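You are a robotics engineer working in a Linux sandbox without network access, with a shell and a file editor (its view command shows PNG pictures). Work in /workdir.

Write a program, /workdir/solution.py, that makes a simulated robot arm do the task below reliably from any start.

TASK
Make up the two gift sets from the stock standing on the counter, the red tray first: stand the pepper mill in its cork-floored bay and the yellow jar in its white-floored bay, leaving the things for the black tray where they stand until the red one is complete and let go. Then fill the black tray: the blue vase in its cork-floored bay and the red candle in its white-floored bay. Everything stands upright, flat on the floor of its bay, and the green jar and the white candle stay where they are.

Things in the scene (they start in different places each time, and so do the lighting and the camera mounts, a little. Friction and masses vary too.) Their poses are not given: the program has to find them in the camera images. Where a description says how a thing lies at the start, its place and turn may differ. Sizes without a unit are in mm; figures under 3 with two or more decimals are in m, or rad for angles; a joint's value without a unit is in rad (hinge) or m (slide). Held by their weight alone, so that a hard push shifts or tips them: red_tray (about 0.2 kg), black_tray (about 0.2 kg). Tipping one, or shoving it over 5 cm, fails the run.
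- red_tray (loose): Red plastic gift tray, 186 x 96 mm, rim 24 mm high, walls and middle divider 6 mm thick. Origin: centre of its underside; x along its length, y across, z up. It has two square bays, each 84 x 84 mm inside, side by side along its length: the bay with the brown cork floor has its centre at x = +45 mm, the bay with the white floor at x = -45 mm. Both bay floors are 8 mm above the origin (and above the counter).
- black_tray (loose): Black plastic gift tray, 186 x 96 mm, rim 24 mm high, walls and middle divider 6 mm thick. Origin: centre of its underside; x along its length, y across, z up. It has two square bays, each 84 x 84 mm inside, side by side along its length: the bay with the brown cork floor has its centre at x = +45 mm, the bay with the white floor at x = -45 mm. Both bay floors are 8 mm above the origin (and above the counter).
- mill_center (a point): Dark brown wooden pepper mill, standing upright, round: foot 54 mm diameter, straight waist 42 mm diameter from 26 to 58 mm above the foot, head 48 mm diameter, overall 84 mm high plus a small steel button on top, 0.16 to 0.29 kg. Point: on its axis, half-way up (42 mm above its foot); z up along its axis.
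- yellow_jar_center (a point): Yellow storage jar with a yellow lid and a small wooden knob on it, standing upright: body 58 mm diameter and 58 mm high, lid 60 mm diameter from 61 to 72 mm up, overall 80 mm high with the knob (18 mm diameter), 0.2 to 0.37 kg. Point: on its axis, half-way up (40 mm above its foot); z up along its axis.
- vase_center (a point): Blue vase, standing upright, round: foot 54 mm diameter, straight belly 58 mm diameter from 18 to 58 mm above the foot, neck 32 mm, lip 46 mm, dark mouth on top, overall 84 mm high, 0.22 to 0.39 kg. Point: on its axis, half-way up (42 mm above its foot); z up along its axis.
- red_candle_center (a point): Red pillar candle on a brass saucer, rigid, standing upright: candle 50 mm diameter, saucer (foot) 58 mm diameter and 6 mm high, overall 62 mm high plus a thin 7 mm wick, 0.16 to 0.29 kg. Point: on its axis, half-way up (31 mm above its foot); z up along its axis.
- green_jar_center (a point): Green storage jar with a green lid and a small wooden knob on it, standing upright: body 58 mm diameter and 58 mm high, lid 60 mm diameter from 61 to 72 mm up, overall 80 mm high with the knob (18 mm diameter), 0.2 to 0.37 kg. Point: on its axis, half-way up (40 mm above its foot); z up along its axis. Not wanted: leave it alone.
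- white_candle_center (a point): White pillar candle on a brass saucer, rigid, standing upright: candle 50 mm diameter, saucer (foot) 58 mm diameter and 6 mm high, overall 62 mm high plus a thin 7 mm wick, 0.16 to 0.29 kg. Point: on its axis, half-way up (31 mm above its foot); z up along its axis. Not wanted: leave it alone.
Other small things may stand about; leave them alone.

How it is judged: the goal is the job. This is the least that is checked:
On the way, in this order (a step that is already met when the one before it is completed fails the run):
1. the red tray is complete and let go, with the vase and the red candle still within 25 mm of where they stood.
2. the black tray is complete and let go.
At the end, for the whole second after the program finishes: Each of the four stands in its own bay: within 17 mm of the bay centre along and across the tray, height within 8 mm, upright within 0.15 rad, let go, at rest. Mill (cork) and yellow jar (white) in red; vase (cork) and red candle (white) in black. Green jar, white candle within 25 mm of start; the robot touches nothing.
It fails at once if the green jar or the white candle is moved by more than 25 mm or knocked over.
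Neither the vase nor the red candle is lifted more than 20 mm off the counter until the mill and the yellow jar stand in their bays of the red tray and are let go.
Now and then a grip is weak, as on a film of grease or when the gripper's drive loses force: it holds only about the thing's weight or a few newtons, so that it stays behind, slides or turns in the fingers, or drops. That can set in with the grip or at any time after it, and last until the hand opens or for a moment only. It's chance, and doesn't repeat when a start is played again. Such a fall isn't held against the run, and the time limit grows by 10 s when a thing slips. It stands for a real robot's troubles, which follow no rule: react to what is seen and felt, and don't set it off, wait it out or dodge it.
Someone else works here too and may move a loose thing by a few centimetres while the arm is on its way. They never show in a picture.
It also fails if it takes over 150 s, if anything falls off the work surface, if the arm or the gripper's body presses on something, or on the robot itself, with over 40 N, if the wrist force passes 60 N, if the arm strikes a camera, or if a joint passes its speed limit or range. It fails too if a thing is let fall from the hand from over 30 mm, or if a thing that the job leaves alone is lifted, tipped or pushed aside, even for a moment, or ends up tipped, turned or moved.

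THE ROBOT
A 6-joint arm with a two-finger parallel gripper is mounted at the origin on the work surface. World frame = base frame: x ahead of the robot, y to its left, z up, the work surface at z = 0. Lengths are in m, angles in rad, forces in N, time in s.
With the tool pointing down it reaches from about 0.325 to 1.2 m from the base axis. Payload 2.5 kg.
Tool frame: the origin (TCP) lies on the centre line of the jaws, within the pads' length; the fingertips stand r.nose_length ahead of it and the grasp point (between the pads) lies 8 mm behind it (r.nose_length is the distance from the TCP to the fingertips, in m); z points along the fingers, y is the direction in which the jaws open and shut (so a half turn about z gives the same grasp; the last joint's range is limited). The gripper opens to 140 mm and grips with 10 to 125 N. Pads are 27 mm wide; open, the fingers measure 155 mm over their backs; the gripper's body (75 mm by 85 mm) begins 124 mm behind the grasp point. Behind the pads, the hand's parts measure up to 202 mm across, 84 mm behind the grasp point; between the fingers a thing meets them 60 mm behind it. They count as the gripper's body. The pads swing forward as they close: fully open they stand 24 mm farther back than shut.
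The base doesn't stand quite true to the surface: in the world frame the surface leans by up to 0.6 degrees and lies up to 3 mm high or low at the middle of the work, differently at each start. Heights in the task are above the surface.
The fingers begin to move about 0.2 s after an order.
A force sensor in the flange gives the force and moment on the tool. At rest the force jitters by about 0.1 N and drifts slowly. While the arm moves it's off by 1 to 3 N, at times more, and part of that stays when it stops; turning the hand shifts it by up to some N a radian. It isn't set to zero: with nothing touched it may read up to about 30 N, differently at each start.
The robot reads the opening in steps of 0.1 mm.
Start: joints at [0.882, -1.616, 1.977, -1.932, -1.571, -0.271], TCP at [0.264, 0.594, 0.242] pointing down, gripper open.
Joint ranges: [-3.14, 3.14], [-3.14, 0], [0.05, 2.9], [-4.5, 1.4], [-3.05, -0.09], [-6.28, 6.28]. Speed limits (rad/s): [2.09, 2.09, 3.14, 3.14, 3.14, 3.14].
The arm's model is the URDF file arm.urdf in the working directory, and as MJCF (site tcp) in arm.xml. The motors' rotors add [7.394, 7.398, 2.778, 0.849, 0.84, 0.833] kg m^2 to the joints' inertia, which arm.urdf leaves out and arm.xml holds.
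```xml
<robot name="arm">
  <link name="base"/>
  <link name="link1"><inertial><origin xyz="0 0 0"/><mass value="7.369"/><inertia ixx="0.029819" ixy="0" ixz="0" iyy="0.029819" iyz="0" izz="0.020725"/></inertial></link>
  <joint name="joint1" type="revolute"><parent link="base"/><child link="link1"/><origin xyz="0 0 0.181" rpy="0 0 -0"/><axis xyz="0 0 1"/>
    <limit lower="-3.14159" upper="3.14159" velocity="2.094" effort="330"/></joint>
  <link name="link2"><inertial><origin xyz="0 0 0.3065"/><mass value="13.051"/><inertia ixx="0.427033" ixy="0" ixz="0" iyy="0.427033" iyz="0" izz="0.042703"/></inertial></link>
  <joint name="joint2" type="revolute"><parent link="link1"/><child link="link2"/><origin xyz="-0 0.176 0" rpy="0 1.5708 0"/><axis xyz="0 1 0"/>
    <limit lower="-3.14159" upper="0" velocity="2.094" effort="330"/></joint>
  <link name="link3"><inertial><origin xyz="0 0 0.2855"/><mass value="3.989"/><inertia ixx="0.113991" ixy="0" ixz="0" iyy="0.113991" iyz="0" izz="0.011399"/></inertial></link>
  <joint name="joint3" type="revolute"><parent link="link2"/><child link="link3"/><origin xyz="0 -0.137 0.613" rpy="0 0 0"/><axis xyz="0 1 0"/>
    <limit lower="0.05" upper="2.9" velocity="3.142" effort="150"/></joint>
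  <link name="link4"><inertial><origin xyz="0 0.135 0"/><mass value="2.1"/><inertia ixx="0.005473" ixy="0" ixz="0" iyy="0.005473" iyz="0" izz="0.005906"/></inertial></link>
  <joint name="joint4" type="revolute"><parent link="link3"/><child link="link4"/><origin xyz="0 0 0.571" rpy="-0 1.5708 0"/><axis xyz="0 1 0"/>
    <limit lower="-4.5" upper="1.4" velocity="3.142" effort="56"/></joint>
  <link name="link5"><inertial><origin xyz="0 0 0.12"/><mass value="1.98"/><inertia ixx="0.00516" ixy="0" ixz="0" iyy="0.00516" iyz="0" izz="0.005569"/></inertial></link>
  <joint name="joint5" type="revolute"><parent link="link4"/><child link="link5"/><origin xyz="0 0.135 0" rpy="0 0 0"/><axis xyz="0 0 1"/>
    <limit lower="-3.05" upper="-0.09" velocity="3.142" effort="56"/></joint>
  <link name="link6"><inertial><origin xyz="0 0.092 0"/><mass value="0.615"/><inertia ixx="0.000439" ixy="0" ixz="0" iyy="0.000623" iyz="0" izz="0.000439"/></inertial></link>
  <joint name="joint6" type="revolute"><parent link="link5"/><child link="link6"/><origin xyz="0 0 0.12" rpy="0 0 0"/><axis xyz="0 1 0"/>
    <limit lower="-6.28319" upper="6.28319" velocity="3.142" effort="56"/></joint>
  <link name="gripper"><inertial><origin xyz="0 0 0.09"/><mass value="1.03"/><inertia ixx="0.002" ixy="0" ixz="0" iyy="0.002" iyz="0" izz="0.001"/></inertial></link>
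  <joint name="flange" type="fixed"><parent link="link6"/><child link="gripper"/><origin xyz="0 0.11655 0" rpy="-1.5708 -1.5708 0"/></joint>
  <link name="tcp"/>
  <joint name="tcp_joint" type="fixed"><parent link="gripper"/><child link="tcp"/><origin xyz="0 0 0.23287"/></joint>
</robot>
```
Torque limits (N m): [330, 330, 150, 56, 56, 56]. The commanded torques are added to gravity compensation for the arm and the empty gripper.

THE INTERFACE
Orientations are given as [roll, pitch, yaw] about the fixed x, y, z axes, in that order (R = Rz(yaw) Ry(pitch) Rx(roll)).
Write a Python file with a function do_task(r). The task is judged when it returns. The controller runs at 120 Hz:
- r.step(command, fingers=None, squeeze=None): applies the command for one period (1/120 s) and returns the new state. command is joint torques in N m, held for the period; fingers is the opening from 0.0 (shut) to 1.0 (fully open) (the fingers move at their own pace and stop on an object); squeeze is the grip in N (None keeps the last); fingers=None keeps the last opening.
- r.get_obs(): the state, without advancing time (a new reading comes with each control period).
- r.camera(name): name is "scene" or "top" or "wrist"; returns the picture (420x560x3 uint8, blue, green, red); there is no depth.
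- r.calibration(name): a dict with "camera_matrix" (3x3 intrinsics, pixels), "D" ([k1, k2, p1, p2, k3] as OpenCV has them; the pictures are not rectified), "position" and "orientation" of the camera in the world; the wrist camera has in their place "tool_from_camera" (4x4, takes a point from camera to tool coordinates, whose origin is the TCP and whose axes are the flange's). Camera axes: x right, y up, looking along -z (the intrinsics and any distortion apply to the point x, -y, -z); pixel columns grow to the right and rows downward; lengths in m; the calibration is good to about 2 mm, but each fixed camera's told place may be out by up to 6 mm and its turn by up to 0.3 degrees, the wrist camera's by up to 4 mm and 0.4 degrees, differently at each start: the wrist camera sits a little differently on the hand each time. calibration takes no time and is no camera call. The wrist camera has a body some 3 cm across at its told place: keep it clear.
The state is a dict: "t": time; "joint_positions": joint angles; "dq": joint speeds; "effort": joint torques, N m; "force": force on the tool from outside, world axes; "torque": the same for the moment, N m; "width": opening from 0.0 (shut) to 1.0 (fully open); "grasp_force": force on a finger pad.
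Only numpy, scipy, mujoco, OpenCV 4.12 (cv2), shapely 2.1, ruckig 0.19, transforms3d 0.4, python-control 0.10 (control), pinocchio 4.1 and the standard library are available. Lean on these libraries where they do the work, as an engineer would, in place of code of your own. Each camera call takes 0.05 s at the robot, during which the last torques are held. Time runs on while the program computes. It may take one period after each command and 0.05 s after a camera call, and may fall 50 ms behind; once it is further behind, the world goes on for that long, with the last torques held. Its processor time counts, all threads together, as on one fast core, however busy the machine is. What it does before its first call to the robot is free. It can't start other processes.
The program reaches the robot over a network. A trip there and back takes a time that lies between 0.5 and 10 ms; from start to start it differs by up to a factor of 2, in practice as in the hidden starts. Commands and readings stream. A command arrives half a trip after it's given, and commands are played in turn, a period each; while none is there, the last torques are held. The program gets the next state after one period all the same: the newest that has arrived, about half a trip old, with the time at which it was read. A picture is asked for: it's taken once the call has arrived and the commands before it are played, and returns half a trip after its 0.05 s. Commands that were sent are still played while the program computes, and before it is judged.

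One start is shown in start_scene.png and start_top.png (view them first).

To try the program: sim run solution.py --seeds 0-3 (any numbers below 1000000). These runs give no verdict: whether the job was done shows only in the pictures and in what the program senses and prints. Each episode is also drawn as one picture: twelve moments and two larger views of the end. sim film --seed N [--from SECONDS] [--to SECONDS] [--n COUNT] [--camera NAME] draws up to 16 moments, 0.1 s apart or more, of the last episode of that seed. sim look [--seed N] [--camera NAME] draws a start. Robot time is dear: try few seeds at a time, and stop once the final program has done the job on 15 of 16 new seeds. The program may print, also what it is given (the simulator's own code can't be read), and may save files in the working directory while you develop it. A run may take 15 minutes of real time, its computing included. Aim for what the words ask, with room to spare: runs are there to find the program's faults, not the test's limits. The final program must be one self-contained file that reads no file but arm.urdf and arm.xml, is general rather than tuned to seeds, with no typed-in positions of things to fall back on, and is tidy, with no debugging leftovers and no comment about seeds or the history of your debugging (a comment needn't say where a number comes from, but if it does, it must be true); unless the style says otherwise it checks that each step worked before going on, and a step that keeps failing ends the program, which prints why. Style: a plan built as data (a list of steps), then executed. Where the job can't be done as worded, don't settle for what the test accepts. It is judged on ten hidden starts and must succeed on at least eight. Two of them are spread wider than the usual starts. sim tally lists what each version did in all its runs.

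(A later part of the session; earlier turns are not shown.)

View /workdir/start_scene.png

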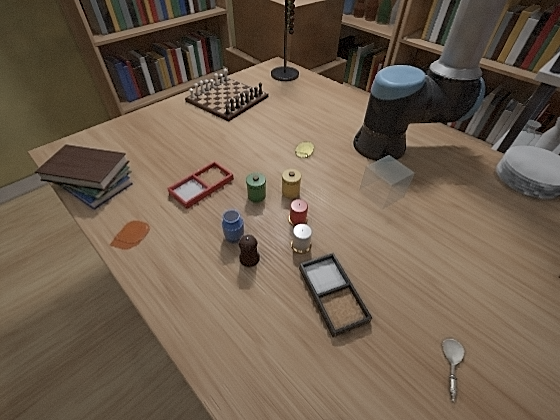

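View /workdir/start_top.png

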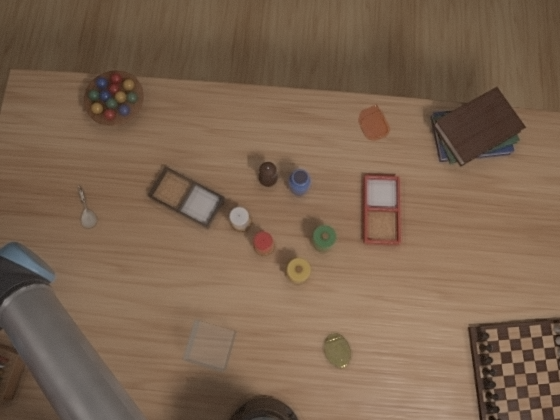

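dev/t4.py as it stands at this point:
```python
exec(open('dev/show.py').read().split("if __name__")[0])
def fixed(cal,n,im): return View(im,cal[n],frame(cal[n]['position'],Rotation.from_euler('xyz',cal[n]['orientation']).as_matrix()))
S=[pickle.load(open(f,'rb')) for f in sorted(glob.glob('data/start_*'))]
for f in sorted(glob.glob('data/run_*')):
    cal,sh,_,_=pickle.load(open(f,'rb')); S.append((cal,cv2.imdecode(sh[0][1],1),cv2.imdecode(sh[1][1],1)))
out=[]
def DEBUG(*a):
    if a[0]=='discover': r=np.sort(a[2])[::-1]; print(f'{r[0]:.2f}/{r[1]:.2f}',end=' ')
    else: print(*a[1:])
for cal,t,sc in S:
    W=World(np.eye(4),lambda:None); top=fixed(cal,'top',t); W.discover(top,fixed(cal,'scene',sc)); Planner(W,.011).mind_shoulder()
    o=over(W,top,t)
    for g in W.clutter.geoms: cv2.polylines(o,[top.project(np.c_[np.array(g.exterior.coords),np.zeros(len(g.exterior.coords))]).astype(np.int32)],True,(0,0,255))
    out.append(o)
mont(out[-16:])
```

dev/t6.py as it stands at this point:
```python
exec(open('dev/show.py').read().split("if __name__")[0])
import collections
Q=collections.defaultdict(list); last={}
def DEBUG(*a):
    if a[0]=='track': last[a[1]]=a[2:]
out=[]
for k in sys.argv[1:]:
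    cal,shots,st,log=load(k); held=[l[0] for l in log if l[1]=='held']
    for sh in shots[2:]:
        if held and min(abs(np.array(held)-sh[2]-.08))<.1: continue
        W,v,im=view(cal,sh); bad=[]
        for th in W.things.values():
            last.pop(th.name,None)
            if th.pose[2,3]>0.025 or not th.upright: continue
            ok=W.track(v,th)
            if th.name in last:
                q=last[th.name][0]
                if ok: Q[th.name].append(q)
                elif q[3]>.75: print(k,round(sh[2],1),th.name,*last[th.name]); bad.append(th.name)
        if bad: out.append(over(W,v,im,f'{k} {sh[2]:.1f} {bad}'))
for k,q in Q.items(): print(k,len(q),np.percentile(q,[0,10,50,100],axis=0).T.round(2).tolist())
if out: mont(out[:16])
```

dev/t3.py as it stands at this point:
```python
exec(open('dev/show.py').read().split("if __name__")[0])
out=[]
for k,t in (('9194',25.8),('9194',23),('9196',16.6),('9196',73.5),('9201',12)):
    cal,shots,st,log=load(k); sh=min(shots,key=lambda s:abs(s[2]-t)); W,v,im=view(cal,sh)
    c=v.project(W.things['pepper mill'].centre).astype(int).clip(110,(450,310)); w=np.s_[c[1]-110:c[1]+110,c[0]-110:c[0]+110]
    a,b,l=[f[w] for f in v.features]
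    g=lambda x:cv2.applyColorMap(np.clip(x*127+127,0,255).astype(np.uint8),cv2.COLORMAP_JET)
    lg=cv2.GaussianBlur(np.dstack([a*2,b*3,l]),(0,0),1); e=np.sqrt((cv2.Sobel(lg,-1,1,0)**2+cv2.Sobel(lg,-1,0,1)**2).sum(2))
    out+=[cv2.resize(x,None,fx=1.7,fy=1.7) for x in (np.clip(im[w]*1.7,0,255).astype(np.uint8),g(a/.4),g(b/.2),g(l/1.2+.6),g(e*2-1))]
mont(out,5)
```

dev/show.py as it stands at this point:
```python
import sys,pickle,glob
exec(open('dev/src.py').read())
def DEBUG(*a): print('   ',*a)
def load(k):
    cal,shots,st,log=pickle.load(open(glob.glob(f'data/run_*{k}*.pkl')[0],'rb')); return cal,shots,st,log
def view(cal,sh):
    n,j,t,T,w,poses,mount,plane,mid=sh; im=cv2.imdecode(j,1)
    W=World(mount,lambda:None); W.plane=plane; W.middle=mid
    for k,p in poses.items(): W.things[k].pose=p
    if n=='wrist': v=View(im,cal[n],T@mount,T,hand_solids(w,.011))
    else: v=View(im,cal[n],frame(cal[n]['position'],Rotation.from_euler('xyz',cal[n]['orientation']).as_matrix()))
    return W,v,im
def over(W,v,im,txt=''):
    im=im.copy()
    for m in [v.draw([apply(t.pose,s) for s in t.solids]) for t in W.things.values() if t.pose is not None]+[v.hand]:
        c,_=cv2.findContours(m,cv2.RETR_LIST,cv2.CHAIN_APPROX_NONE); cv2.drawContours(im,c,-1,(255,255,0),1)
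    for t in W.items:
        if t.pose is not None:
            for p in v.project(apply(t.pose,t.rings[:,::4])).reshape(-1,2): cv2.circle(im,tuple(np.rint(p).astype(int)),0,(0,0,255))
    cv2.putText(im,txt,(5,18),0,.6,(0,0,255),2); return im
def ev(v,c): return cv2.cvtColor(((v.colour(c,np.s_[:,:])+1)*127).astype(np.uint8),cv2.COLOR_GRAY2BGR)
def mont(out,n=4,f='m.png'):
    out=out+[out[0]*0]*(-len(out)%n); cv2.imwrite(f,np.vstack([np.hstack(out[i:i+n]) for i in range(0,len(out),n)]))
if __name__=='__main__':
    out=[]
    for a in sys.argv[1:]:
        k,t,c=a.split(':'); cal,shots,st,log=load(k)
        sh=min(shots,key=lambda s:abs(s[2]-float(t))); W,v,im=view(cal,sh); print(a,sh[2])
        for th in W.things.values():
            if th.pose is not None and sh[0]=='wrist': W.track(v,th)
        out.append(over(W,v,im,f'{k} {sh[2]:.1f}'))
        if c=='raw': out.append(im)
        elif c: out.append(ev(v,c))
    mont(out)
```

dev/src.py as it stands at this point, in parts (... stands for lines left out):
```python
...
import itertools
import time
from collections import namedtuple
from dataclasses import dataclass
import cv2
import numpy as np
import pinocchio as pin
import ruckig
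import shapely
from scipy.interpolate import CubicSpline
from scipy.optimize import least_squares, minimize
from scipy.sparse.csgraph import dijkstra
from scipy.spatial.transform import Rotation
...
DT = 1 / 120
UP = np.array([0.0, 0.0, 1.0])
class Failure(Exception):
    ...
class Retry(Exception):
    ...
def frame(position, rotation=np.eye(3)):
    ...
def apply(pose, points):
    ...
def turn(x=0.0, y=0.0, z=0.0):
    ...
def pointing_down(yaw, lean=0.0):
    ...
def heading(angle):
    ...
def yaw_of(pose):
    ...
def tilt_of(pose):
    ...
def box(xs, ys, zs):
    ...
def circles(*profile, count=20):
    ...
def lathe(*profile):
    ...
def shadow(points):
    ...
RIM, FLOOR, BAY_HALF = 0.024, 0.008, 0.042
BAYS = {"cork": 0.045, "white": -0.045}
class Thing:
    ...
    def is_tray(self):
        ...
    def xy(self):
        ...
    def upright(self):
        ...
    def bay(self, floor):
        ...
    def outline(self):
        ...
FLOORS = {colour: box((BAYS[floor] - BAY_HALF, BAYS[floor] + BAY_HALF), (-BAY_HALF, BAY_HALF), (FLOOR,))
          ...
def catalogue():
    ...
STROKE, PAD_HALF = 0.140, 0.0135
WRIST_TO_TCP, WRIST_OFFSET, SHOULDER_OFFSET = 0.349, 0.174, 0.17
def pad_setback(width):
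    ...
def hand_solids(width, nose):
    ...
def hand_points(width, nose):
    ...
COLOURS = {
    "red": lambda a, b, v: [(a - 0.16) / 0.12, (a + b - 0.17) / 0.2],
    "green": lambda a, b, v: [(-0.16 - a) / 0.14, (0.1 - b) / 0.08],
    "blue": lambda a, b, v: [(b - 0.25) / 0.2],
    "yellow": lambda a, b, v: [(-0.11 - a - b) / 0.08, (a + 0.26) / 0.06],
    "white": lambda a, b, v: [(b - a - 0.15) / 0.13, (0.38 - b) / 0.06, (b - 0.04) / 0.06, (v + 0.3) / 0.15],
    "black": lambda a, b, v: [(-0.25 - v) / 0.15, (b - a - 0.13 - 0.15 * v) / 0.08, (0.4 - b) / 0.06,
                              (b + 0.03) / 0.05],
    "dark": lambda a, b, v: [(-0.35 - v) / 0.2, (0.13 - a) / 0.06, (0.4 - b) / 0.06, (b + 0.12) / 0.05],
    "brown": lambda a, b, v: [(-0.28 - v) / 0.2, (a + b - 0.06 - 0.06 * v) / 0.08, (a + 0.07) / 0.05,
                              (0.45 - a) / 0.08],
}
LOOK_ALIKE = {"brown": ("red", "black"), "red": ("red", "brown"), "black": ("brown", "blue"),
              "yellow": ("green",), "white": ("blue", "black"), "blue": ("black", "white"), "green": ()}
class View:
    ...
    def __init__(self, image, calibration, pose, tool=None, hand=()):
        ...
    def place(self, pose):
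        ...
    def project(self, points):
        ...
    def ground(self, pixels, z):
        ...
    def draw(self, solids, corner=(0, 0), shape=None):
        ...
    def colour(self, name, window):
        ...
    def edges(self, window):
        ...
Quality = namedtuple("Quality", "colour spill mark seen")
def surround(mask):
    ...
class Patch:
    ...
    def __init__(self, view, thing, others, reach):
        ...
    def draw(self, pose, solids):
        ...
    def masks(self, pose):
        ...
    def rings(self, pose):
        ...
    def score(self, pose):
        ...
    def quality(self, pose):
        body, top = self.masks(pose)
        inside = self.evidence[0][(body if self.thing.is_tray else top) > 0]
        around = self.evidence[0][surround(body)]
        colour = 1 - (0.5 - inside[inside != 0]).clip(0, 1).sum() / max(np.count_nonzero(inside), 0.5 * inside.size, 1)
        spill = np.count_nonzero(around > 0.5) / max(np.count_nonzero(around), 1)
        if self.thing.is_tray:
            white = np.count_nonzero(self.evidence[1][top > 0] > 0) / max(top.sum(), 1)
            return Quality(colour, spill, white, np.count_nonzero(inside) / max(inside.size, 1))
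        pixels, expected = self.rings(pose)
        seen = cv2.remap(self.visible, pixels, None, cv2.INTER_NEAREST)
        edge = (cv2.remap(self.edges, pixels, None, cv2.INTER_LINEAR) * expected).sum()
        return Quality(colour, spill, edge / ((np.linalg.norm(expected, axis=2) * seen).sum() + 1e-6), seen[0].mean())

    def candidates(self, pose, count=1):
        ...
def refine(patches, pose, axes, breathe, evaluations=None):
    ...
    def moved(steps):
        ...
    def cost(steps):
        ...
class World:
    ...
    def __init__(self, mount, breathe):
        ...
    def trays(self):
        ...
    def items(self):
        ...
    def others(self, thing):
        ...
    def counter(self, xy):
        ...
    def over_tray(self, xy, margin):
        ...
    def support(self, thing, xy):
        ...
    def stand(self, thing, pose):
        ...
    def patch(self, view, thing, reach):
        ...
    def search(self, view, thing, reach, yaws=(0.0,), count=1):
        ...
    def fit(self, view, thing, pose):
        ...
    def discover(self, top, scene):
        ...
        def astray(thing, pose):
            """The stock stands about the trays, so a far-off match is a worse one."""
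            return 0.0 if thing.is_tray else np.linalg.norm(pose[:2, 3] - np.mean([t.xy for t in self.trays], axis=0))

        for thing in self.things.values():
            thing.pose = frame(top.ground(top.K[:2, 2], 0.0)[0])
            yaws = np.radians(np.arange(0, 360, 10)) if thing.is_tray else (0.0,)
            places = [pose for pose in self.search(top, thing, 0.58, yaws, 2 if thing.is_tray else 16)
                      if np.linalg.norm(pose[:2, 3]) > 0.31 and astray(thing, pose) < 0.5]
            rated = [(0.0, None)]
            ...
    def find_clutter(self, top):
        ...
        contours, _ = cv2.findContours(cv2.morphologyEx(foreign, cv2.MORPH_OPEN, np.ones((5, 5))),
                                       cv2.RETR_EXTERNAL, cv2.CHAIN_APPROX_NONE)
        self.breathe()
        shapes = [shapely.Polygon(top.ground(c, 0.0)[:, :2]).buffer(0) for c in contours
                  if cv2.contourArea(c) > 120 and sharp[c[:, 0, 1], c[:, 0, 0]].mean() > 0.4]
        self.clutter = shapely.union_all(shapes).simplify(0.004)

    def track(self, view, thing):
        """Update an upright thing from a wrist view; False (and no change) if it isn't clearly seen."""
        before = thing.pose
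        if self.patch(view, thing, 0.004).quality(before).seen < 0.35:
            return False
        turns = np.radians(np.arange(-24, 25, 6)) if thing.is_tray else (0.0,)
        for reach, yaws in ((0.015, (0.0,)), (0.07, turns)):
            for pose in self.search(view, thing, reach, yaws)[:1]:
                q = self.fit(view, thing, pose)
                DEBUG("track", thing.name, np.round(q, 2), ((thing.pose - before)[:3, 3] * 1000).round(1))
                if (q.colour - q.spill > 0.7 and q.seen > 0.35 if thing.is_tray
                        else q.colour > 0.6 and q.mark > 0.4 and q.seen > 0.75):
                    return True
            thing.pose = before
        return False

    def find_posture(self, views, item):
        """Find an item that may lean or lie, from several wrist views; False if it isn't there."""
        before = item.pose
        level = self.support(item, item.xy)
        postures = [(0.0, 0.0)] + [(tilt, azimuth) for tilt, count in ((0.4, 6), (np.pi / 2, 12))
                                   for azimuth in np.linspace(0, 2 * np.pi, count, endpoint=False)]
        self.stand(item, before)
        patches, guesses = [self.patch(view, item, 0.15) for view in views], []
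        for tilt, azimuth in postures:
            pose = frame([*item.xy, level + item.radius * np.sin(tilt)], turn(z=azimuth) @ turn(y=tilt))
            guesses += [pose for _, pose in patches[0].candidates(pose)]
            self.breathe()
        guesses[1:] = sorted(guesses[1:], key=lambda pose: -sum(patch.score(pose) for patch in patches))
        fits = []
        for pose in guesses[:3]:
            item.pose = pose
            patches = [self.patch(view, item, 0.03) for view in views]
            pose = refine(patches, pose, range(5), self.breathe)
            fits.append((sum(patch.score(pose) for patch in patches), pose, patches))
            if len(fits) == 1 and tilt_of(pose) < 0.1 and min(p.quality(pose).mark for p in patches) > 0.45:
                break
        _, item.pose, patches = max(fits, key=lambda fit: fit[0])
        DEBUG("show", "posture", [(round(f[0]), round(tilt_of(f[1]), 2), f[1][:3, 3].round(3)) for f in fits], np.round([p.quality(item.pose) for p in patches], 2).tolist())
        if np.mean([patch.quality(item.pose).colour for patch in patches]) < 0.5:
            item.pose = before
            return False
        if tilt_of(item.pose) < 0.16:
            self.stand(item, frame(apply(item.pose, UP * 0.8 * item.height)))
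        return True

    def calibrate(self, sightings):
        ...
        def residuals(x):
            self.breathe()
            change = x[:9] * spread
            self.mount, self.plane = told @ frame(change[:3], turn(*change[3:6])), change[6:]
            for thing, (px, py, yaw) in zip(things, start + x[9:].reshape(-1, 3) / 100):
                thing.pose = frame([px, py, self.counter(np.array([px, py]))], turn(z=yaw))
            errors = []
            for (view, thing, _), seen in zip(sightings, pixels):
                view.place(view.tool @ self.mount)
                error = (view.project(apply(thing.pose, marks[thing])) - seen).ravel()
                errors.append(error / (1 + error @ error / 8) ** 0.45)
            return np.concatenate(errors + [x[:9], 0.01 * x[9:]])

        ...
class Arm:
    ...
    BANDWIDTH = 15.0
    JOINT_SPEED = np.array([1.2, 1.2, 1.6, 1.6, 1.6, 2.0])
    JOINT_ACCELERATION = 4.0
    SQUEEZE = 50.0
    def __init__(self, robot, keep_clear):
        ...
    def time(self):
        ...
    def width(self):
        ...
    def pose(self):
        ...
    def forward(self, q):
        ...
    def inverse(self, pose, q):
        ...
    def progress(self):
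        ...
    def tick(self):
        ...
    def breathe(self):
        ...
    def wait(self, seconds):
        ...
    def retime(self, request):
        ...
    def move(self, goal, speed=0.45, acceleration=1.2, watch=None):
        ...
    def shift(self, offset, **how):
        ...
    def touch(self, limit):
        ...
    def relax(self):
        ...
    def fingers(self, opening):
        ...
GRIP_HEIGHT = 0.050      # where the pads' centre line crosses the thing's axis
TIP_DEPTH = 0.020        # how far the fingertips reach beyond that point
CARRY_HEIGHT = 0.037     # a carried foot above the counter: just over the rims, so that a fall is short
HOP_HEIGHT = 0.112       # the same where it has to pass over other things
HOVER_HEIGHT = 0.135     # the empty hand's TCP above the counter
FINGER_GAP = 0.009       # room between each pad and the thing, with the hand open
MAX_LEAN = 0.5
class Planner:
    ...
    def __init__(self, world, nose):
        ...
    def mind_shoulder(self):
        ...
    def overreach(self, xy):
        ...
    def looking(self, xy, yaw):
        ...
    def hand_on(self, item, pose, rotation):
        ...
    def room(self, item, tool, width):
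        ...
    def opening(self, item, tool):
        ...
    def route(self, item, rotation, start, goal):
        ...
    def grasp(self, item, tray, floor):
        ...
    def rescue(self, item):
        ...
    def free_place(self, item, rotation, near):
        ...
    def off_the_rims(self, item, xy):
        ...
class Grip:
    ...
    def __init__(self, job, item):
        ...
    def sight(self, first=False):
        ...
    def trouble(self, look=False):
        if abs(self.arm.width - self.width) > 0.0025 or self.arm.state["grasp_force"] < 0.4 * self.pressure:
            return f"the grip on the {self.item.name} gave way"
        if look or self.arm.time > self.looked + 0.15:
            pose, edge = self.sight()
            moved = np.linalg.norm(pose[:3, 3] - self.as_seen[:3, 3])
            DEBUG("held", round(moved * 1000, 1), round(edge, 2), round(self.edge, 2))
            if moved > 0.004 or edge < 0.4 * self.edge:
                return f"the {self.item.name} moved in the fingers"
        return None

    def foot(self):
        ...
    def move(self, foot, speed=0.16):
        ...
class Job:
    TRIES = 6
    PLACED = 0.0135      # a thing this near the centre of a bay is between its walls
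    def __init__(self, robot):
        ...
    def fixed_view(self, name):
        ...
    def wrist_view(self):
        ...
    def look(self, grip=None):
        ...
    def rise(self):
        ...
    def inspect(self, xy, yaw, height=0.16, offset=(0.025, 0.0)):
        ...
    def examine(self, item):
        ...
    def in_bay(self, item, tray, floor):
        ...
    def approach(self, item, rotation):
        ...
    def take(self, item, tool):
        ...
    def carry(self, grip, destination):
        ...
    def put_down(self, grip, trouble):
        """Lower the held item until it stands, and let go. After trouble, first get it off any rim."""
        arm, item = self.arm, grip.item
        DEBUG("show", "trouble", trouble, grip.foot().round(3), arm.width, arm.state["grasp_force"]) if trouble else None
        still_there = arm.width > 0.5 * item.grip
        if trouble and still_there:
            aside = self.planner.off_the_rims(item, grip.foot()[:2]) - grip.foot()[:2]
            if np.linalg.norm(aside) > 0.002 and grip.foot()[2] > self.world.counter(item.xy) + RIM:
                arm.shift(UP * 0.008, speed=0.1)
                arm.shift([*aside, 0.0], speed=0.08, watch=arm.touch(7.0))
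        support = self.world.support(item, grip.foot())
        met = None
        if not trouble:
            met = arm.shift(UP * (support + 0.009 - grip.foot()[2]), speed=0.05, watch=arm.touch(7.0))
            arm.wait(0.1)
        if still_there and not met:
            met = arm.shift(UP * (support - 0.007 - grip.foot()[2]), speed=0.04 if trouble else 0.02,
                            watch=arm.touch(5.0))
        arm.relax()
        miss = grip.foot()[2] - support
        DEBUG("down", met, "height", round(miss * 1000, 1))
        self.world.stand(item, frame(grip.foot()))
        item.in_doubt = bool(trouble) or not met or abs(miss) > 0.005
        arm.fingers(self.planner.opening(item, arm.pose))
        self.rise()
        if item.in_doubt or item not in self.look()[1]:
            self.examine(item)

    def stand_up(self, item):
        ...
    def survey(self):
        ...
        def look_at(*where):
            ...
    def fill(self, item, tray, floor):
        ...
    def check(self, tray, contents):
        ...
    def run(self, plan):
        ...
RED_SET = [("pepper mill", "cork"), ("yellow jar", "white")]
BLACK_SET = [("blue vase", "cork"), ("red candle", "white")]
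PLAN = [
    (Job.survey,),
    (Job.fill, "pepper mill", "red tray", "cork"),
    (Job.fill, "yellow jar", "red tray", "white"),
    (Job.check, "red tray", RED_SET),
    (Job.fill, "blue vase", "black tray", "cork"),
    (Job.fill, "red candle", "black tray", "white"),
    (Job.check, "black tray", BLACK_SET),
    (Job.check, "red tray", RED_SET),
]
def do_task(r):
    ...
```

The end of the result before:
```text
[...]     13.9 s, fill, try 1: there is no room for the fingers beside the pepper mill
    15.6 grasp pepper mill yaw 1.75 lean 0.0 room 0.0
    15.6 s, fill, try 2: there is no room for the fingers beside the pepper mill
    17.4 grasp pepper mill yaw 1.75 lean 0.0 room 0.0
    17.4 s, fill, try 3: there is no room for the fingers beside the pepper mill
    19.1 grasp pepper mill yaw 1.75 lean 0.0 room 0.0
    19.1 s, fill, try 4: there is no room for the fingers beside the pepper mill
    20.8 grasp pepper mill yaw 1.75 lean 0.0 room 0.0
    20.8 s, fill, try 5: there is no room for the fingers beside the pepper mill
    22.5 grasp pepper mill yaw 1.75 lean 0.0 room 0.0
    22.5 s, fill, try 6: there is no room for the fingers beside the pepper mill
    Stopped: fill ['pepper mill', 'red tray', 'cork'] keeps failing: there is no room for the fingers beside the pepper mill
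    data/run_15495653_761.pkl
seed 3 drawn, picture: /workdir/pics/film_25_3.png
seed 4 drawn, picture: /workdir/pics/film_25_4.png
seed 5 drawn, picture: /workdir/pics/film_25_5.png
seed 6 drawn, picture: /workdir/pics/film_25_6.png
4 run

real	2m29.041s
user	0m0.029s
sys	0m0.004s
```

```bash
cd /workdir; cat > dev/log.py <<'EOF'
exec(open('dev/show.py').read().split("if __name__")[0])
cal,shots,st,log=load(sys.argv[1])
for l in log:
    if float(sys.argv[2])<l[0]<float(sys.argv[3]) and (len(sys.argv)<5 or l[1] in sys.argv[4:]): print(round(l[0],2),*l[1:])
EOF
python3 dev/log.py _761 0 14; python3 dev/log.py _760 13 20 held;  python3 dev/show.py _761:13.7: _758:35.7: _760:68.5: _760:19.3:raw _760:13.9: _760:63.0: _757:56.3:
```

View /workdir/m.png

```text
0.33 discover red tray [0.   3.66 2.89 2.8  2.79]
0.6 discover black tray [0.   3.5  2.86 2.85 2.87]
0.76 discover pepper mill [0.   2.62 1.49 1.24]
0.86 discover yellow jar [ 0.    3.05 -0.45 -0.21 -0.41]
0.97 discover blue vase [0.   2.87 2.97 2.64 0.39]
1.11 discover red candle [0.   3.47 2.97 2.99 0.21]
1.2 discover green jar [0.   3.45 3.1  2.58 2.72]
1.35 discover white candle [0.   3.06 3.51 3.47 2.97]
1.36 show shoulder -0.83 0.1
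3.27 track red tray [0.88 0.01 0.96 1.  ] [ 3.2 -0.4  0. ]
4.72 track black tray [0.73 0.   0.4  0.36] [-6.  -2.7  0. ]
4.73 track pepper mill [0.97 0.   0.8  0.72] [1.8 0.2 0. ]
4.74 track pepper mill [0.97 0.   0.8  0.72] [1.8 0.2 0. ]
4.76 track yellow jar [0.68 0.   0.74 1.  ] [-3.4  1.5  0. ]
4.77 track blue vase [0.83 0.   0.55 0.74] [-0.5 -1.4  0. ]
4.78 track blue vase [0.83 0.   0.55 0.74] [-0.5 -1.4  0. ]
4.8 track red candle [1.   0.   0.91 1.  ] [-0.8 -0.6  0. ]
4.81 track green jar [0.92 0.   0.9  1.  ] [-1.8  0.9  0. ]
4.82 track white candle [1.   0.   0.91 1.  ] [-1.5 -0.   0. ]
7.22 track red tray [0.97 0.01 0.23 0.56] [0.1 6.8 0. ]
7.23 track pepper mill [0.94 0.   0.8  1.  ] [4.7 2.9 0. ]
7.25 track blue vase [0.88 0.   0.49 1.  ] [0.3 3.7 0. ]
7.26 track red candle [1.   0.   0.92 1.  ] [3.4 3.1 0. ]
7.27 track green jar [0.92 0.   0.93 1.  ] [4.2 2.8 0. ]
7.28 track white candle [1.   0.   0.92 1.  ] [3.3 3.5 0. ]
10.24 track black tray [0.89 0.03 0.93 1.  ] [3.  8.1 0. ]
10.44 calib [-0.3  0.9 -1.1  2.5  4.   0.4  1.1 -1.6 -1.7] rms 0.49 13
10.44 inbay pepper mill [ 0.19773172 -0.14002519]
13.18 track pepper mill [0.93 0.   0.8  1.  ] [ 0.3  0.4 -0. ]
13.19 track blue vase [0.87 0.   0.47 1.  ] [ 5.8  3.1 -0. ]
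13.21 track red candle [1.   0.   0.89 1.  ] [-0.1  0.5 -0. ]
13.22 track white candle [1.  0.  0.9 1. ] [ 0.3  0.4 -0. ]
13.88 track pepper mill [0.96 0.   0.79 1.  ] [ 0.7 -0.  -0. ]
13.89 track blue vase [0.86 0.   0.45 1.  ] [ 0.4  0.7 -0. ]
13.91 track red candle [1.  0.  0.9 1. ] [ 0.5  0.  -0. ]
13.93 track white candle [1.  0.  0.9 1. ] [ 0.1  0.2 -0. ]
13.93 grasp pepper mill yaw 1.75 lean 0.0 room 0.0
13.93 inbay pepper mill [ 0.19822438 -0.13907555]
14.51 held 1.4 0.74 0.74
14.74 held 0.9 0.73 0.74
14.88 held 0.8 0.73 0.74
15.11 held 0.2 0.76 0.74
15.33 held 2.5 0.75 0.74
15.57 held 0.3 0.75 0.74
15.79 held 1.2 0.76 0.74
16.02 held 0.6 0.74 0.74
16.24 held 2.0 0.75 0.74
16.48 held 0.8 0.77 0.74
16.7 held 0.6 0.74 0.74
17.1 held 1.2 0.75 0.74
17.33 held 1.6 0.77 0.74
17.56 held 2.5 0.77 0.74
17.78 held 1.2 0.78 0.74
18.01 held 1.9 0.75 0.74
18.23 held 2.4 0.76 0.74
18.46 held 3.0 0.77 0.74
18.69 held 0.7 0.79 0.74
18.92 held 2.5 0.75 0.74
19.14 held 3.6 0.77 0.74
19.37 held 4.2 0.77 0.74
_761:13.7: 13.7917
    track pepper mill [0.96 0.   0.79 1.  ] [ 0.7 -0.  -0. ]
    track blue vase [0.85 0.   0.46 1.  ] [-0.1  0.4 -0. ]
    track red candle [1.   0.   0.89 1.  ] [ 0.5  0.  -0. ]
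    track white candle [1.   0.   0.89 1.  ] [ 0.2  0.1 -0. ]
_758:35.7: 35.825
    track black tray [0.74 0.04 0.84 0.38] [ 0.3 -0.1 -0. ]
    track black tray [0.74 0.04 0.84 0.38] [ 0.3 -0.1 -0. ]
    track blue vase [0.95 0.   0.77 1.  ] [ 0.   0.2 -0. ]
    track red candle [1.   0.   0.75 1.  ] [ 4.4  1.3 -0. ]
_760:68.5: 68.5583
    track red candle [0.99 0.   0.84 1.  ] [-0.4 -0.1 -0. ]
    track white candle [1.   0.   0.84 1.  ] [-0.3  0.2  0. ]
_760:19.3:raw 19.3
    track red tray [0.93 0.   0.96 0.7 ] [0.8 1.3 0. ]
    track pepper mill [0.96 0.56 0.2  0.61] [  5.8 -37.5 -36.6]
    track pepper mill [0.97 0.61 0.19 0.66] [  3.8 -40.1 -36.6]
_760:13.9: 13.6583
    track pepper mill [0.95 0.   0.72 0.92] [-0.6  0.1 -0. ]
_760:63.0: 62.3833
    track black tray [0.88 0.19 0.94 0.55] [0.3 0.2 0. ]
    track black tray [0.88 0.19 0.94 0.55] [0.3 0.2 0. ]
    track blue vase [1.   0.3  0.46 0.84] [-15.3   2.7 -25.9]
_757:56.3: 55.75
    track yellow jar [0.88 0.44 0.3  0.66] [  0.2  -3.4 -27.2]
    track yellow jar [0.88 0.44 0.3  0.66] [  0.2  -3.4 -27.2]
```

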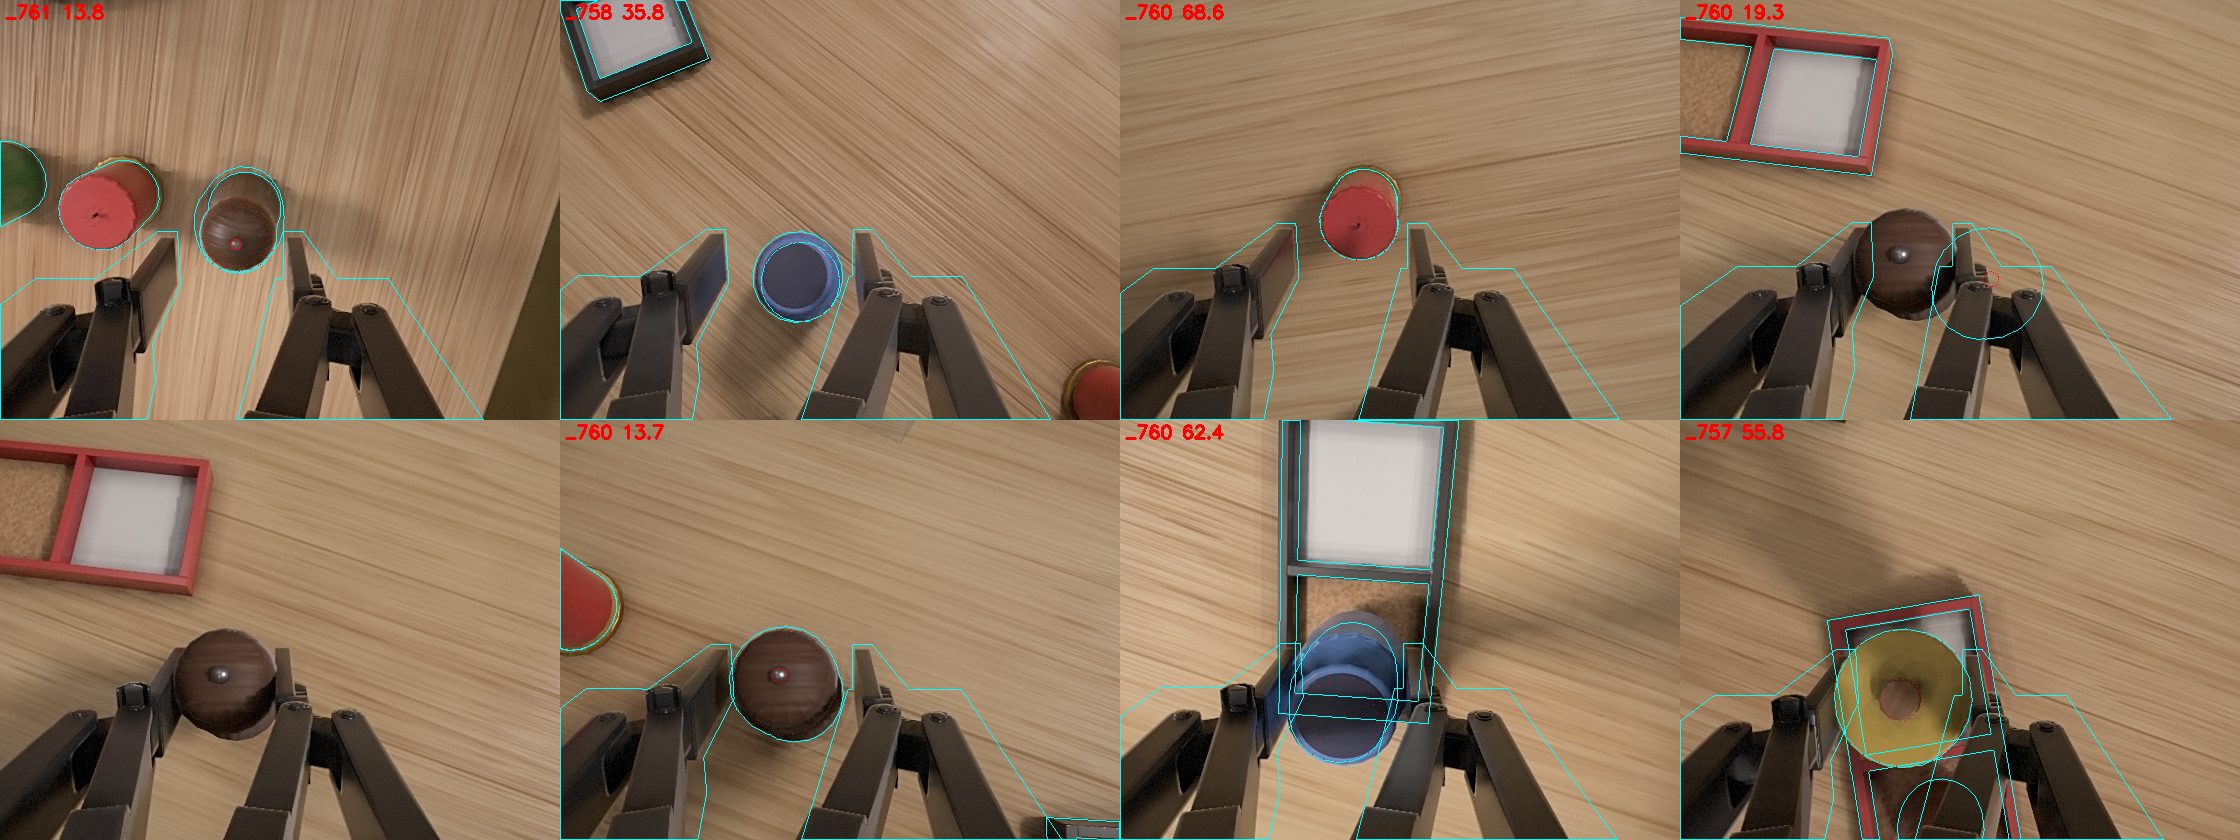

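```bash
cd /workdir; python3 - <<'EOF'
exec(open('dev/ed.py').read())
rep("colour = 1 - (0.5 - inside[inside != 0]).clip(0, 1).sum() / max(np.count_nonzero(inside), 0.5 * inside.size, 1)","colour = (inside[inside != 0] + 0.5).clip(0, 1).sum() / max(np.count_nonzero(inside), 0.35 * inside.size, 1)")
rep('''                if (q.colour - q.spill > 0.7 and q.seen > 0.35 if thing.is_tray
                        else q.colour > 0.6 and q.mark > 0.4 and q.seen > 0.75):
                    return True
''','''                if self.believable(thing, q):
                    return True
''')
rep('''    def track(self''','''    def believable(self, thing, q):
        if thing.is_tray:
            return q.colour - q.spill > 0.68 and q.seen > 0.35
        hidden_colour = thing.colour in FLOORS and self.over_tray(thing.xy, 0.0)
        return (q.colour > 0.55 or hidden_colour) and q.mark > 0.45 and q.seen > 0.75 and self.vacant(thing, thing.xy)

    def vacant(self, thing, xy):
        return all(np.linalg.norm(other.xy - xy) > 0.04 for other in self.others(thing)
                   if other.is_tray == thing.is_tray and not other.in_doubt)

    def track(self''')
rep("> 0.31 and astray(thing, pose) < 0.5]","> 0.31 and astray(thing, pose) < 0.5\n                      and self.vacant(thing, pose[:2, 3])]")
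rep("if np.mean([patch.quality(item.pose).colour for patch in patches]) < 0.5:","if np.mean([max(q.colour, q.mark) for q in (patch.quality(item.pose) for patch in patches)]) < 0.5:")
rep("errors.append(error / (1 + error @ error / 8) ** 0.45)","errors.append(1.6 * error / (1 + error @ error / 4) ** 0.45)")
rep('''            moved = np.linalg.norm(pose[:3, 3] - self.as_seen[:3, 3])
            DEBUG("held", round(moved * 1000, 1), round(edge, 2), round(self.edge, 2))
            if moved > 0.004 or edge < 0.4 * self.edge:
''','''            now, then = (apply(p, self.item.rings[0].mean(axis=0)) - self.job.world.mount[:3, 3]
                         for p in (pose, self.as_seen))
            farther = np.linalg.norm(now) - np.linalg.norm(then)
            across = np.linalg.norm(np.cross(now, then)) / np.linalg.norm(then)
            DEBUG("held", round(across * 1000, 1), round(farther * 1000, 1), round(edge, 2), round(self.edge, 2))
            if across > 0.0022 or abs(farther) > 0.007 or edge < 0.5 * self.edge:
''')
rep("support - 0.007 -","support - (0.004 if trouble else 0.009) -")
rep("abs(miss) > 0.005","abs(miss) > 0.007")
rep("support + 0.009 -","support + 0.010 -")
save()
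EOF
python3 dev/t4.py;python3 dev/t6.py _757 _758 _760 9194| cut -c1-200;  cat dev/src.py dev/rec.py > dev/run.py; time sim run dev/run.py --seeds 4-7
```

```text
3.63/2.84 3.50/3.01 2.32/1.45 2.94/1.35 2.55/1.52 2.68/0.01 3.20/0.00 3.31/1.24 shoulder -0.85 0.0
3.59/2.81 3.67/2.94 2.42/1.30 3.22/1.43 2.96/1.95 3.23/0.33 3.19/0.00 3.52/1.56 shoulder -0.8 0.28
3.77/2.92 3.70/3.00 2.88/1.28 3.22/1.47 2.89/1.50 3.34/0.43 3.16/0.00 3.15/0.00 shoulder -0.84 0.06
3.59/2.82 3.64/2.84 2.59/1.52 3.29/2.02 2.84/1.38 3.28/0.37 3.31/0.00 3.30/0.00 shoulder -0.78 0.4
3.47/2.76 3.42/2.83 2.61/1.19 3.05/1.74 3.03/1.68 3.38/0.39 2.87/0.00 3.09/0.00 shoulder -0.84 0.42
3.42/2.70 3.52/2.83 2.00/0.62 3.35/1.63 3.06/1.55 3.35/0.36 3.23/0.00 3.60/0.00 shoulder -0.81 0.06
3.70/2.88 3.50/2.94 2.73/1.43 3.11/0.00 3.10/1.27 3.20/0.38 3.28/0.00 3.43/1.45 shoulder -0.81 0.08
3.64/2.83 3.64/2.97 2.36/0.61 3.22/1.84 2.99/1.37 3.27/0.17 3.39/0.00 3.44/0.64 shoulder -0.78 0.0
3.68/2.88 3.16/2.74 2.66/1.64 3.22/1.77 3.11/1.19 3.23/1.02 3.15/0.00 3.28/1.34 shoulder -0.81 0.0
3.61/2.81 3.54/2.89 2.40/0.99 3.04/1.57 3.08/1.56 3.27/1.00 2.53/0.00 3.29/0.00 shoulder -0.87 0.21
3.56/2.77 3.65/2.90 2.35/1.16 3.02/1.66 2.94/1.28 3.59/0.50 3.37/0.00 3.38/0.00 shoulder -0.76 0.56
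3.72/2.93 3.64/2.87 2.67/1.58 3.25/0.00 2.93/1.59 3.41/0.63 3.35/0.00 3.39/1.30 shoulder -0.83 0.03
3.73/2.92 3.59/2.93 2.59/1.50 3.03/1.49 2.99/1.69 3.55/0.53 3.17/0.00 3.30/0.00 shoulder -0.79 0.43
3.71/2.81 3.72/2.96 2.67/1.48 3.06/0.00 3.01/1.57 3.34/0.03 3.47/0.00 3.27/0.00 shoulder -0.84 0.29
3.54/2.83 3.55/2.86 2.49/1.32 3.11/1.70 2.95/1.46 3.16/0.06 3.27/0.00 3.07/0.00 shoulder -0.82 0.42
3.66/2.89 3.50/2.87 2.61/1.46 3.02/0.00 2.85/1.14 3.46/0.00 3.43/0.00 3.06/0.03 shoulder -0.83 0.1
3.54/2.83 3.55/2.86 2.49/1.32 3.11/1.70 2.95/1.46 3.16/0.06 3.27/0.00 3.07/0.00 shoulder -0.82 0.42
3.73/2.92 3.59/2.93 2.59/1.50 3.03/1.49 2.99/1.69 3.55/0.53 3.17/0.00 3.30/0.00 shoulder -0.79 0.43
3.71/2.81 3.72/2.96 2.67/1.48 3.06/0.00 3.01/1.57 3.34/0.03 3.47/0.00 3.27/0.00 shoulder -0.84 0.29
_757 4.3 green jar [0.99 0.   0.87 1.  ] [0.7 3.7 0. ]
_757 4.3 white candle [0.   0.   0.41 1.  ] [-10.2   3.2   0. ]
_757 6.8 green jar [0.99 0.   0.92 1.  ] [0.2 1.5 0. ]
_757 6.8 white candle [0.   0.   0.41 1.  ] [1.5 3.1 0. ]
_758 4.3 blue vase [0.98 0.   0.84 0.81] [4.7 0.3 0. ]
_758 4.3 red candle [0.   0.   0.73 0.81] [-0.8 -5.6  0. ]
_758 4.3 green jar [0.99 0.   0.92 1.  ] [6.2 0.9 0. ]
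_758 6.8 blue vase [0.98 0.   0.88 1.  ] [0.6 1.2 0. ]
_758 6.8 red candle [0.   0.   0.75 1.  ] [ 9.3 -1.8  0. ]
_758 6.8 green jar [0.99 0.   0.89 1.  ] [-0.7  1.7  0. ]
_758 35.1 blue vase [0.98 0.   0.81 1.  ] [-1.2 -0.8  0. ]
_758 35.1 red candle [0.   0.   0.78 1.  ] [-5.5  9.7  0. ]
_758 35.8 blue vase [0.95 0.   0.77 1.  ] [ 0.   0.2 -0. ]
_758 35.8 red candle [0.   0.   0.75 1.  ] [ 4.4  1.3 -0. ]
_758 36.9 blue vase [0.96 0.   0.8  1.  ] [ 0.  0. -0.]
_758 36.9 red candle [0.   0.   0.78 1.  ] [-4.6 -1.5  0. ]
_758 37.5 blue vase [0.96 0.   0.76 1.  ] [-0.1  0.1  0. ]
_758 37.5 red candle [0.   0.   0.76 1.  ] [ 0.1  0.1 -0. ]
_758 38.6 blue vase [0.96 0.   0.8  1.  ] [ 0.  -0.2 -0. ]
_758 38.6 red candle [0.   0.   0.77 1.  ] [-0.5 -0.5  0. ]
_758 39.3 blue vase [0.96 0.   0.76 1.  ] [ 0.   0.2 -0. ]
_758 39.3 red candle [0.   0.   0.75 1.  ] [ 1.   0.9 -0. ]
_758 40.3 blue vase [0.96 0.   0.8  1.  ] [0. 0. 0.]
_758 40.3 red candle [0.   0.   0.78 1.  ] [-0.4 -0.4  0. ]
_758 41.0 blue vase [0.95 0.   0.76 1.  ] [ 0.1  0.2 -0. ]
_758 41.0 red candle [0.   0.   0.75 1.  ] [-0.2 -0.1  0. ]
_758 42.0 blue vase [0.96 0.   0.8  1.  ] [ 0.1 -0.1 -0. ]
_758 42.0 red candle [0.   0.   0.77 1.  ] [ 0.1 -0.1 -0. ]
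_758 42.7 blue vase [0.95 0.   0.76 1.  ] [-0.1  0.   0. ]
_758 42.7 red candle [0.   0.   0.76 1.  ] [-0.1 -0.1  0. ]
_758 43.7 blue vase [0.96 0.   0.8  1.  ] [ 0. -0.  0.]
_758 43.7 red candle [0.   0.   0.78 1.  ] [-3.5 -1.8  0. ]
_758 44.4 blue vase [0.95 0.   0.77 1.  ] [ 0. -0.  0.]
_758 44.4 red candle [0.   0.   0.76 1.  ] [ 0.  -0.4  0. ]
_760 4.4 red candle [1.   0.   0.88 1.  ] [ 5.6 -1.7  0. ]
_760 4.4 white candle [0.   0.   0.89 1.  ] [ 5.9 -1.2  0. ]
_760 6.9 red candle [0.99 0.   0.85 0.82] [-6.6  4.1  0. ]
_760 6.9 white candle [0.   0.   0.45 1.  ] [-1.  3.  0.]
_760 11.4 red candle [0.99 0.   0.82 1.  ] [-1.6  1.6  0. ]
_760 11.4 white candle [0.   0.   0.81 1.  ] [-1.1  1.4  0. ]
_760 12.0 red candle [1.   0.   0.77 1.  ] [-0.3  0.6  0. ]
_760 12.0 white candle [0.   0.   0.78 1.  ] [-0.2  0.7  0. ]
_760 16.9 red candle [0.99 0.   0.83 1.  ] [ 1.6 -1.4 -0. ]
_760 16.9 white candle [0.   0.   0.82 1.  ] [ 1.3 -1.4 -0. ]
_760 67.9 red candle [0.99 0.   0.87 1.  ] [-1.8 -0.9 -0. ]
_760 67.9 white candle [0.   0.   0.86 1.  ] [-1.5 -0.4 -0. ]
_760 68.6 red candle [0.99 0.   0.84 1.  ] [-0.4 -0.1 -0. ]
_760 68.6 white candle [0.   0.   0.84 1.  ] [-0.3  0.2  0. ]
_760 69.7 red candle [0.99 0.   0.87 1.  ] [0.3 0.1 0. ]
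_760 69.7 white candle [0.   0.   0.87 1.  ] [ 0.2 -0.2 -0. ]
_760 70.3 red candle [0.99 0.   0.86 1.  ] [-0.1  0.2  0. ]
_760 70.3 white candle [0.   0.   0.86 1.  ] [-0.1  0.2  0. ]
_760 71.4 red candle [0.99 0.   0.87 1.  ] [0.2 0.  0. ]
_760 71.4 white candle [0.   0.   0.87 1.  ] [ 0.2 -0.1  0. ]
_760 72.1 red candle [0.99 0.   0.85 1.  ] [-0.2  0.2  0. ]
_760 72.1 white candle [0.   0.   0.85 1.  ] [-0.2  0.2  0. ]
_760 73.1 red candle [0.99 0.   0.87 1.  ] [ 0.1 -0.   0. ]
_760 73.1 white candle [0.   0.   0.87 1.  ] [ 0.2 -0.   0. ]
_760 73.8 red candle [0.99 0.   0.85 1.  ] [-0.3  0.3  0. ]
_760 73.8 white candle [0.   0.   0.85 1.  ] [-0.2  0.2  0. ]
_760 74.9 red candle [0.99 0.   0.87 1.  ] [ 0.2 -0.   0. ]
_760 74.9 white candle [0.   0.   0.87 1.  ] [0.3 0.1 0. ]
_760 75.5 red candle [0.99 0.   0.86 1.  ] [-0.1  0.2  0. ]
_760 75.5 white candle [0.   0.   0.86 1.  ] [-0.3  0.  -0. ]
_760 76.6 red candle [0.99 0.   0.87 1.  ] [ 0.2 -0.2 -0. ]
_760 76.6 white candle [0.   0.   0.87 1.  ] [ 0.2 -0.3 -0. ]
_760 77.3 red candle [0.99 0.   0.85 1.  ] [-0.2  0.2  0. ]
_760 77.3 white candle [0.   0.   0.85 1.  ] [-0.2  0.3  0. ]
black tray 29 [[0.72, 0.73, 0.84, 0.95], [0.0, 0.01, 0.04, 0.19], [0.16, 0.17, 0.88, 0.94], [0.35, 0.39, 0.64, 1.0]]
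yellow jar 59 [[0.9, 0.91, 0.92, 0.95], [0.0, 0.0, 0.0, 0.05], [0.74, 0.77, 0.8, 0.87], [0.82, 0.91, 1.0, 1.0]]
blue vase 25 [[0.94, 0.95, 0.98, 0.99], [0.0, 0.0, 0.0, 0.0], [0.75, 0.82, 0.84, 0.88], [0.76, 1.0, 1.0, 1.0]]
red candle 22 [[0.96, 0.97, 0.98, 0.99], [0.0, 0.0, 0.0, 0.0], [0.73, 0.74, 0.86, 0.91], [0.8, 0.81, 1.0, 1.0]]
pepper mill 74 [[0.0, 0.0, 0.0, 0.98], [0.0, 0.0, 0.0, 0.1], [0.56, 0.67, 0.7, 0.85], [0.77, 0.95, 1.0, 1.0]]
red tray 62 [[0.86, 0.91, 0.96, 0.98], [0.0, 0.0, 0.0, 0.01], [0.0, 0.01, 0.1, 0.96], [0.39, 0.54, 0.84, 1.0]]
white candle 10 [[0.87, 0.91, 0.94, 0.97], [0.0, 0.0, 0.0, 0.0], [0.6, 0.61, 0.65, 0.83], [0.84, 0.98, 1.0, 1.0]]
green jar 6 [[0.87, 0.87, 0.9, 0.92], [0.0, 0.0, 0.0, 0.0], [0.78, 0.78, 0.88, 0.91], [1.0, 1.0, 1.0, 1.0]]
seed 4: ran (76.18 s, 0.21 s of it while the program computed)
  peaks (forces smoothed over 0.04 s; joint_speed as a share of its limit): {'wrist_N': 27.44, 'joint_speed': 0.63}
  printed:
    1.3 show shoulder -0.82 0.42
    9.3 calib [-0.2  0.3  0.8 -1.3  1.8 -2.9 -0.7  1.3 -1.8] rms 0.4 11
    12.1 grasp pepper mill yaw 1.22 lean 0.0 room 0.1
    13.7 off [0.4 0.7]
    18.9 down the hand met something height 1.6
       in bay pepper mill [0.2 1.3]
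    23.3 grasp yellow jar yaw 2.97 lean 0.0 room 0.0357
    24.9 off [-0.3  0. ]
    31.5 down the hand met something height 0.1
       in bay yellow jar [-2.1 -0.4]
       in bay pepper mill [1.7 1.3]
       in bay yellow jar [-1.6  0.1]
    36.5 grasp blue vase yaw -2.44 lean 0.42 room 0.0742
    38.1 off [-0.1  0.3]
    45.6 down the hand met something height 1.1
       in bay blue vase [0.  0.9]
    50.0 grasp red candle yaw -2.27 lean 0.17 room 0.0737
    51.6 off [-0.6  0.2]
    54.4 show trouble the grip on the red candle gave way [ 0.487 -0.023  0.036] 0.0476 56.1259538680315
    55.6 down the hand met something height 4.0
    60.8 show posture [(48573, np.float64(0.04), array([ 0.491, -0.021, -0.001]))] [[1.0, 0.0, 0.9, 1.0], [1.0, 0.0, 0.88, 1.0], [0.99, 0.0, 0.9, 1.0]]
    60.8 s, fill, try 1: the grip on the red candle gave way
    62.5 grasp red candle yaw -2.27 lean 0.17 room 0.1
    64.1 off [-0.4 -0.1]
    70.1 down the hand met something height -0.2
       in bay red candle [1.2 0.9]
       in bay blue vase [1.6 1.2]
       in bay red candle [1.3 1.4]
       in bay pepper mill [2.7 1. ]
       in bay yellow jar [-1.4  0.6]
    Both gift sets are made up.
    data/run_15847179_16857.pkl
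seed 5: ran (84.58 s, 0.32 s of it while the program computed)
  peaks (forces smoothed over 0.04 s; joint_speed as a share of its limit): {'wrist_N': 10.63, 'joint_speed': 0.63}
  printed:
    1.6 show shoulder -0.79 0.43
    11.6 calib [-1.7 -1.7  0.3 -3.   1.1  2.6 -0.7 -1.5  0.1] rms 0.27 11
    14.1 grasp pepper mill yaw -2.79 lean 0.49 room 0.0576
    15.7 off [-0.4 -0. ]
    25.8 down the hand met something height -5.1
       in bay pepper mill [-1.1  1.2]
    30.5 grasp yellow jar yaw -1.92 lean 0.33 room 0.1
    32.1 off [-0.1 -0.2]
    32.8 show trouble the grip on the yellow jar gave way [0.58  0.199 0.001] 0.058888 19.910288765095174
    33.2 down None height -3.9
    38.6 show posture [(71356, np.float64(0.01), array([ 0.581,  0.199, -0.   ]))] [[0.93, 0.0, 0.8, 1.0], [0.93, 0.0, 0.81, 1.0], [0.92, 0.0, 0.78, 1.0]]
    38.6 s, fill, try 1: the grip on the yellow jar gave way
    40.4 grasp yellow jar yaw -1.92 lean 0.33 room 0.1
    42.0 off [-0.3 -0.2]
    49.9 down the hand met something height -4.7
       in bay yellow jar [-0.7  0.3]
       in bay pepper mill [-1.6  0.7]
       in bay yellow jar [0.7 0.9]
    55.2 grasp blue vase yaw 0.35 lean 0.0 room 0.0353
    56.8 off [0.6 0.2]
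    64.8 down the hand met something height 4.3
       in bay blue vase [1.7 0.7]
    69.8 grasp red candle yaw 2.97 lean 0.0 room 0.1
    71.3 off [-0.8  0.2]
    78.2 down the hand met something height 3.5
       in bay red candle [-3.   1.3]
       in bay blue vase [0.5 0.8]
       in bay red candle [-3.3  1.8]
       in bay pepper mill [-3.1  0.8]
       in bay yellow jar [-1.6 -0.2]
    Both gift sets are made up.
    data/run_15850423_16856.pkl
seed 6: ran (68.93 s, 0.16 s of it while the program computed)
  peaks (forces smoothed over 0.04 s; joint_speed as a share of its limit): {'wrist_N': 13.19, 'joint_speed': 0.63}
  printed:
    1.3 show shoulder -0.83 0.1
    10.9 calib [-1.6  1.1 -1.8  1.7  0.3 -2.5  2.  -3.8  2.6] rms 0.78 15
    13.8 grasp pepper mill yaw 2.79 lean 0.0 room 0.0399
    15.3 off [-0.3  0.5]
    20.7 down the hand met something height 0.2
       in bay pepper mill [1.  1.4]
    25.9 grasp yellow jar yaw -0.7 lean 0.0 room 0.0333
    27.4 off [-0.3  0. ]
    34.3 down the hand met something height -0.6
       in bay yellow jar [1.3 0.5]
       in bay pepper mill [1.7 1.1]
       in bay yellow jar [1.2 0.6]
    39.3 grasp blue vase yaw -2.27 lean 0.1 room 0.0874
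    40.9 off [0.1 0.1]
    50.4 down the hand met something height 0.9
       in bay blue vase [0.8 0.3]
    54.5 grasp red candle yaw 2.79 lean 0.08 room 0.0385
    56.1 off [0.  0.2]
    62.9 down the hand met something height 1.1
       in bay red candle [-0.4  2.3]
       in bay blue vase [0.3 0.8]
       in bay red candle [-0.1  2.4]
       in bay pepper mill [1.3 1.5]
       in bay yellow jar [0.7 1.1]
    Both gift sets are made up.
    data/run_15837089_16860.pkl
seed 7: ran (65.53 s, 0.16 s of it while the program computed)
  peaks (forces smoothed over 0.04 s; joint_speed as a share of its limit): {'wrist_N': 11.95, 'joint_speed': 0.63}
  printed:
    1.4 show shoulder -0.84 0.06
    10.3 calib [ 1.2  1.1  0.2  1.4  3.9 -2.7  0.1 -2.1 -1.4] rms 0.44 13
    12.8 grasp pepper mill yaw -2.44 lean 0.06 room 0.0482
    14.4 off [0.2 0.2]
    20.4 down the hand met something height -3.1
       in bay pepper mill [0.  0.1]
    24.4 grasp yellow jar yaw -1.92 lean 0.0 room 0.0527
    26.0 off [0.  0.3]
    32.6 down the hand met something height -2.6
       in bay yellow jar [ 1.5 -0. ]
       in bay pepper mill [-0.1  0.3]
       in bay yellow jar [ 1.7 -0.1]
    37.8 grasp blue vase yaw 0.35 lean 0.0 room 0.0379
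    39.4 off [-0.2 -0.1]
    47.5 down the hand met something height 4.1
       in bay blue vase [-0.3 -2. ]
    51.9 grasp red candle yaw 1.92 lean 0.0 room 0.085
    53.5 off [-0.1  0.1]
    59.7 down the hand met something height 3.8
       in bay red candle [-1.8  2. ]
       in bay blue vase [ 0.1 -0.6]
       in bay red candle [-1.6  1.9]
       in bay pepper mill [-1.5  0.9]
       in bay yellow jar [0.6 0.4]
    Both gift sets are made up.
    data/run_15821624_16858.pkl
seed 4 drawn, picture: /workdir/pics/film_29_4.png
seed 5 drawn, picture: /workdir/pics/film_29_5.png
seed 6 drawn, picture: /workdir/pics/film_29_6.png
seed 7 drawn, picture: /workdir/pics/film_29_7.png
4 run

real	2m29.676s
user	0m0.033s
sys	0m0.005s
```

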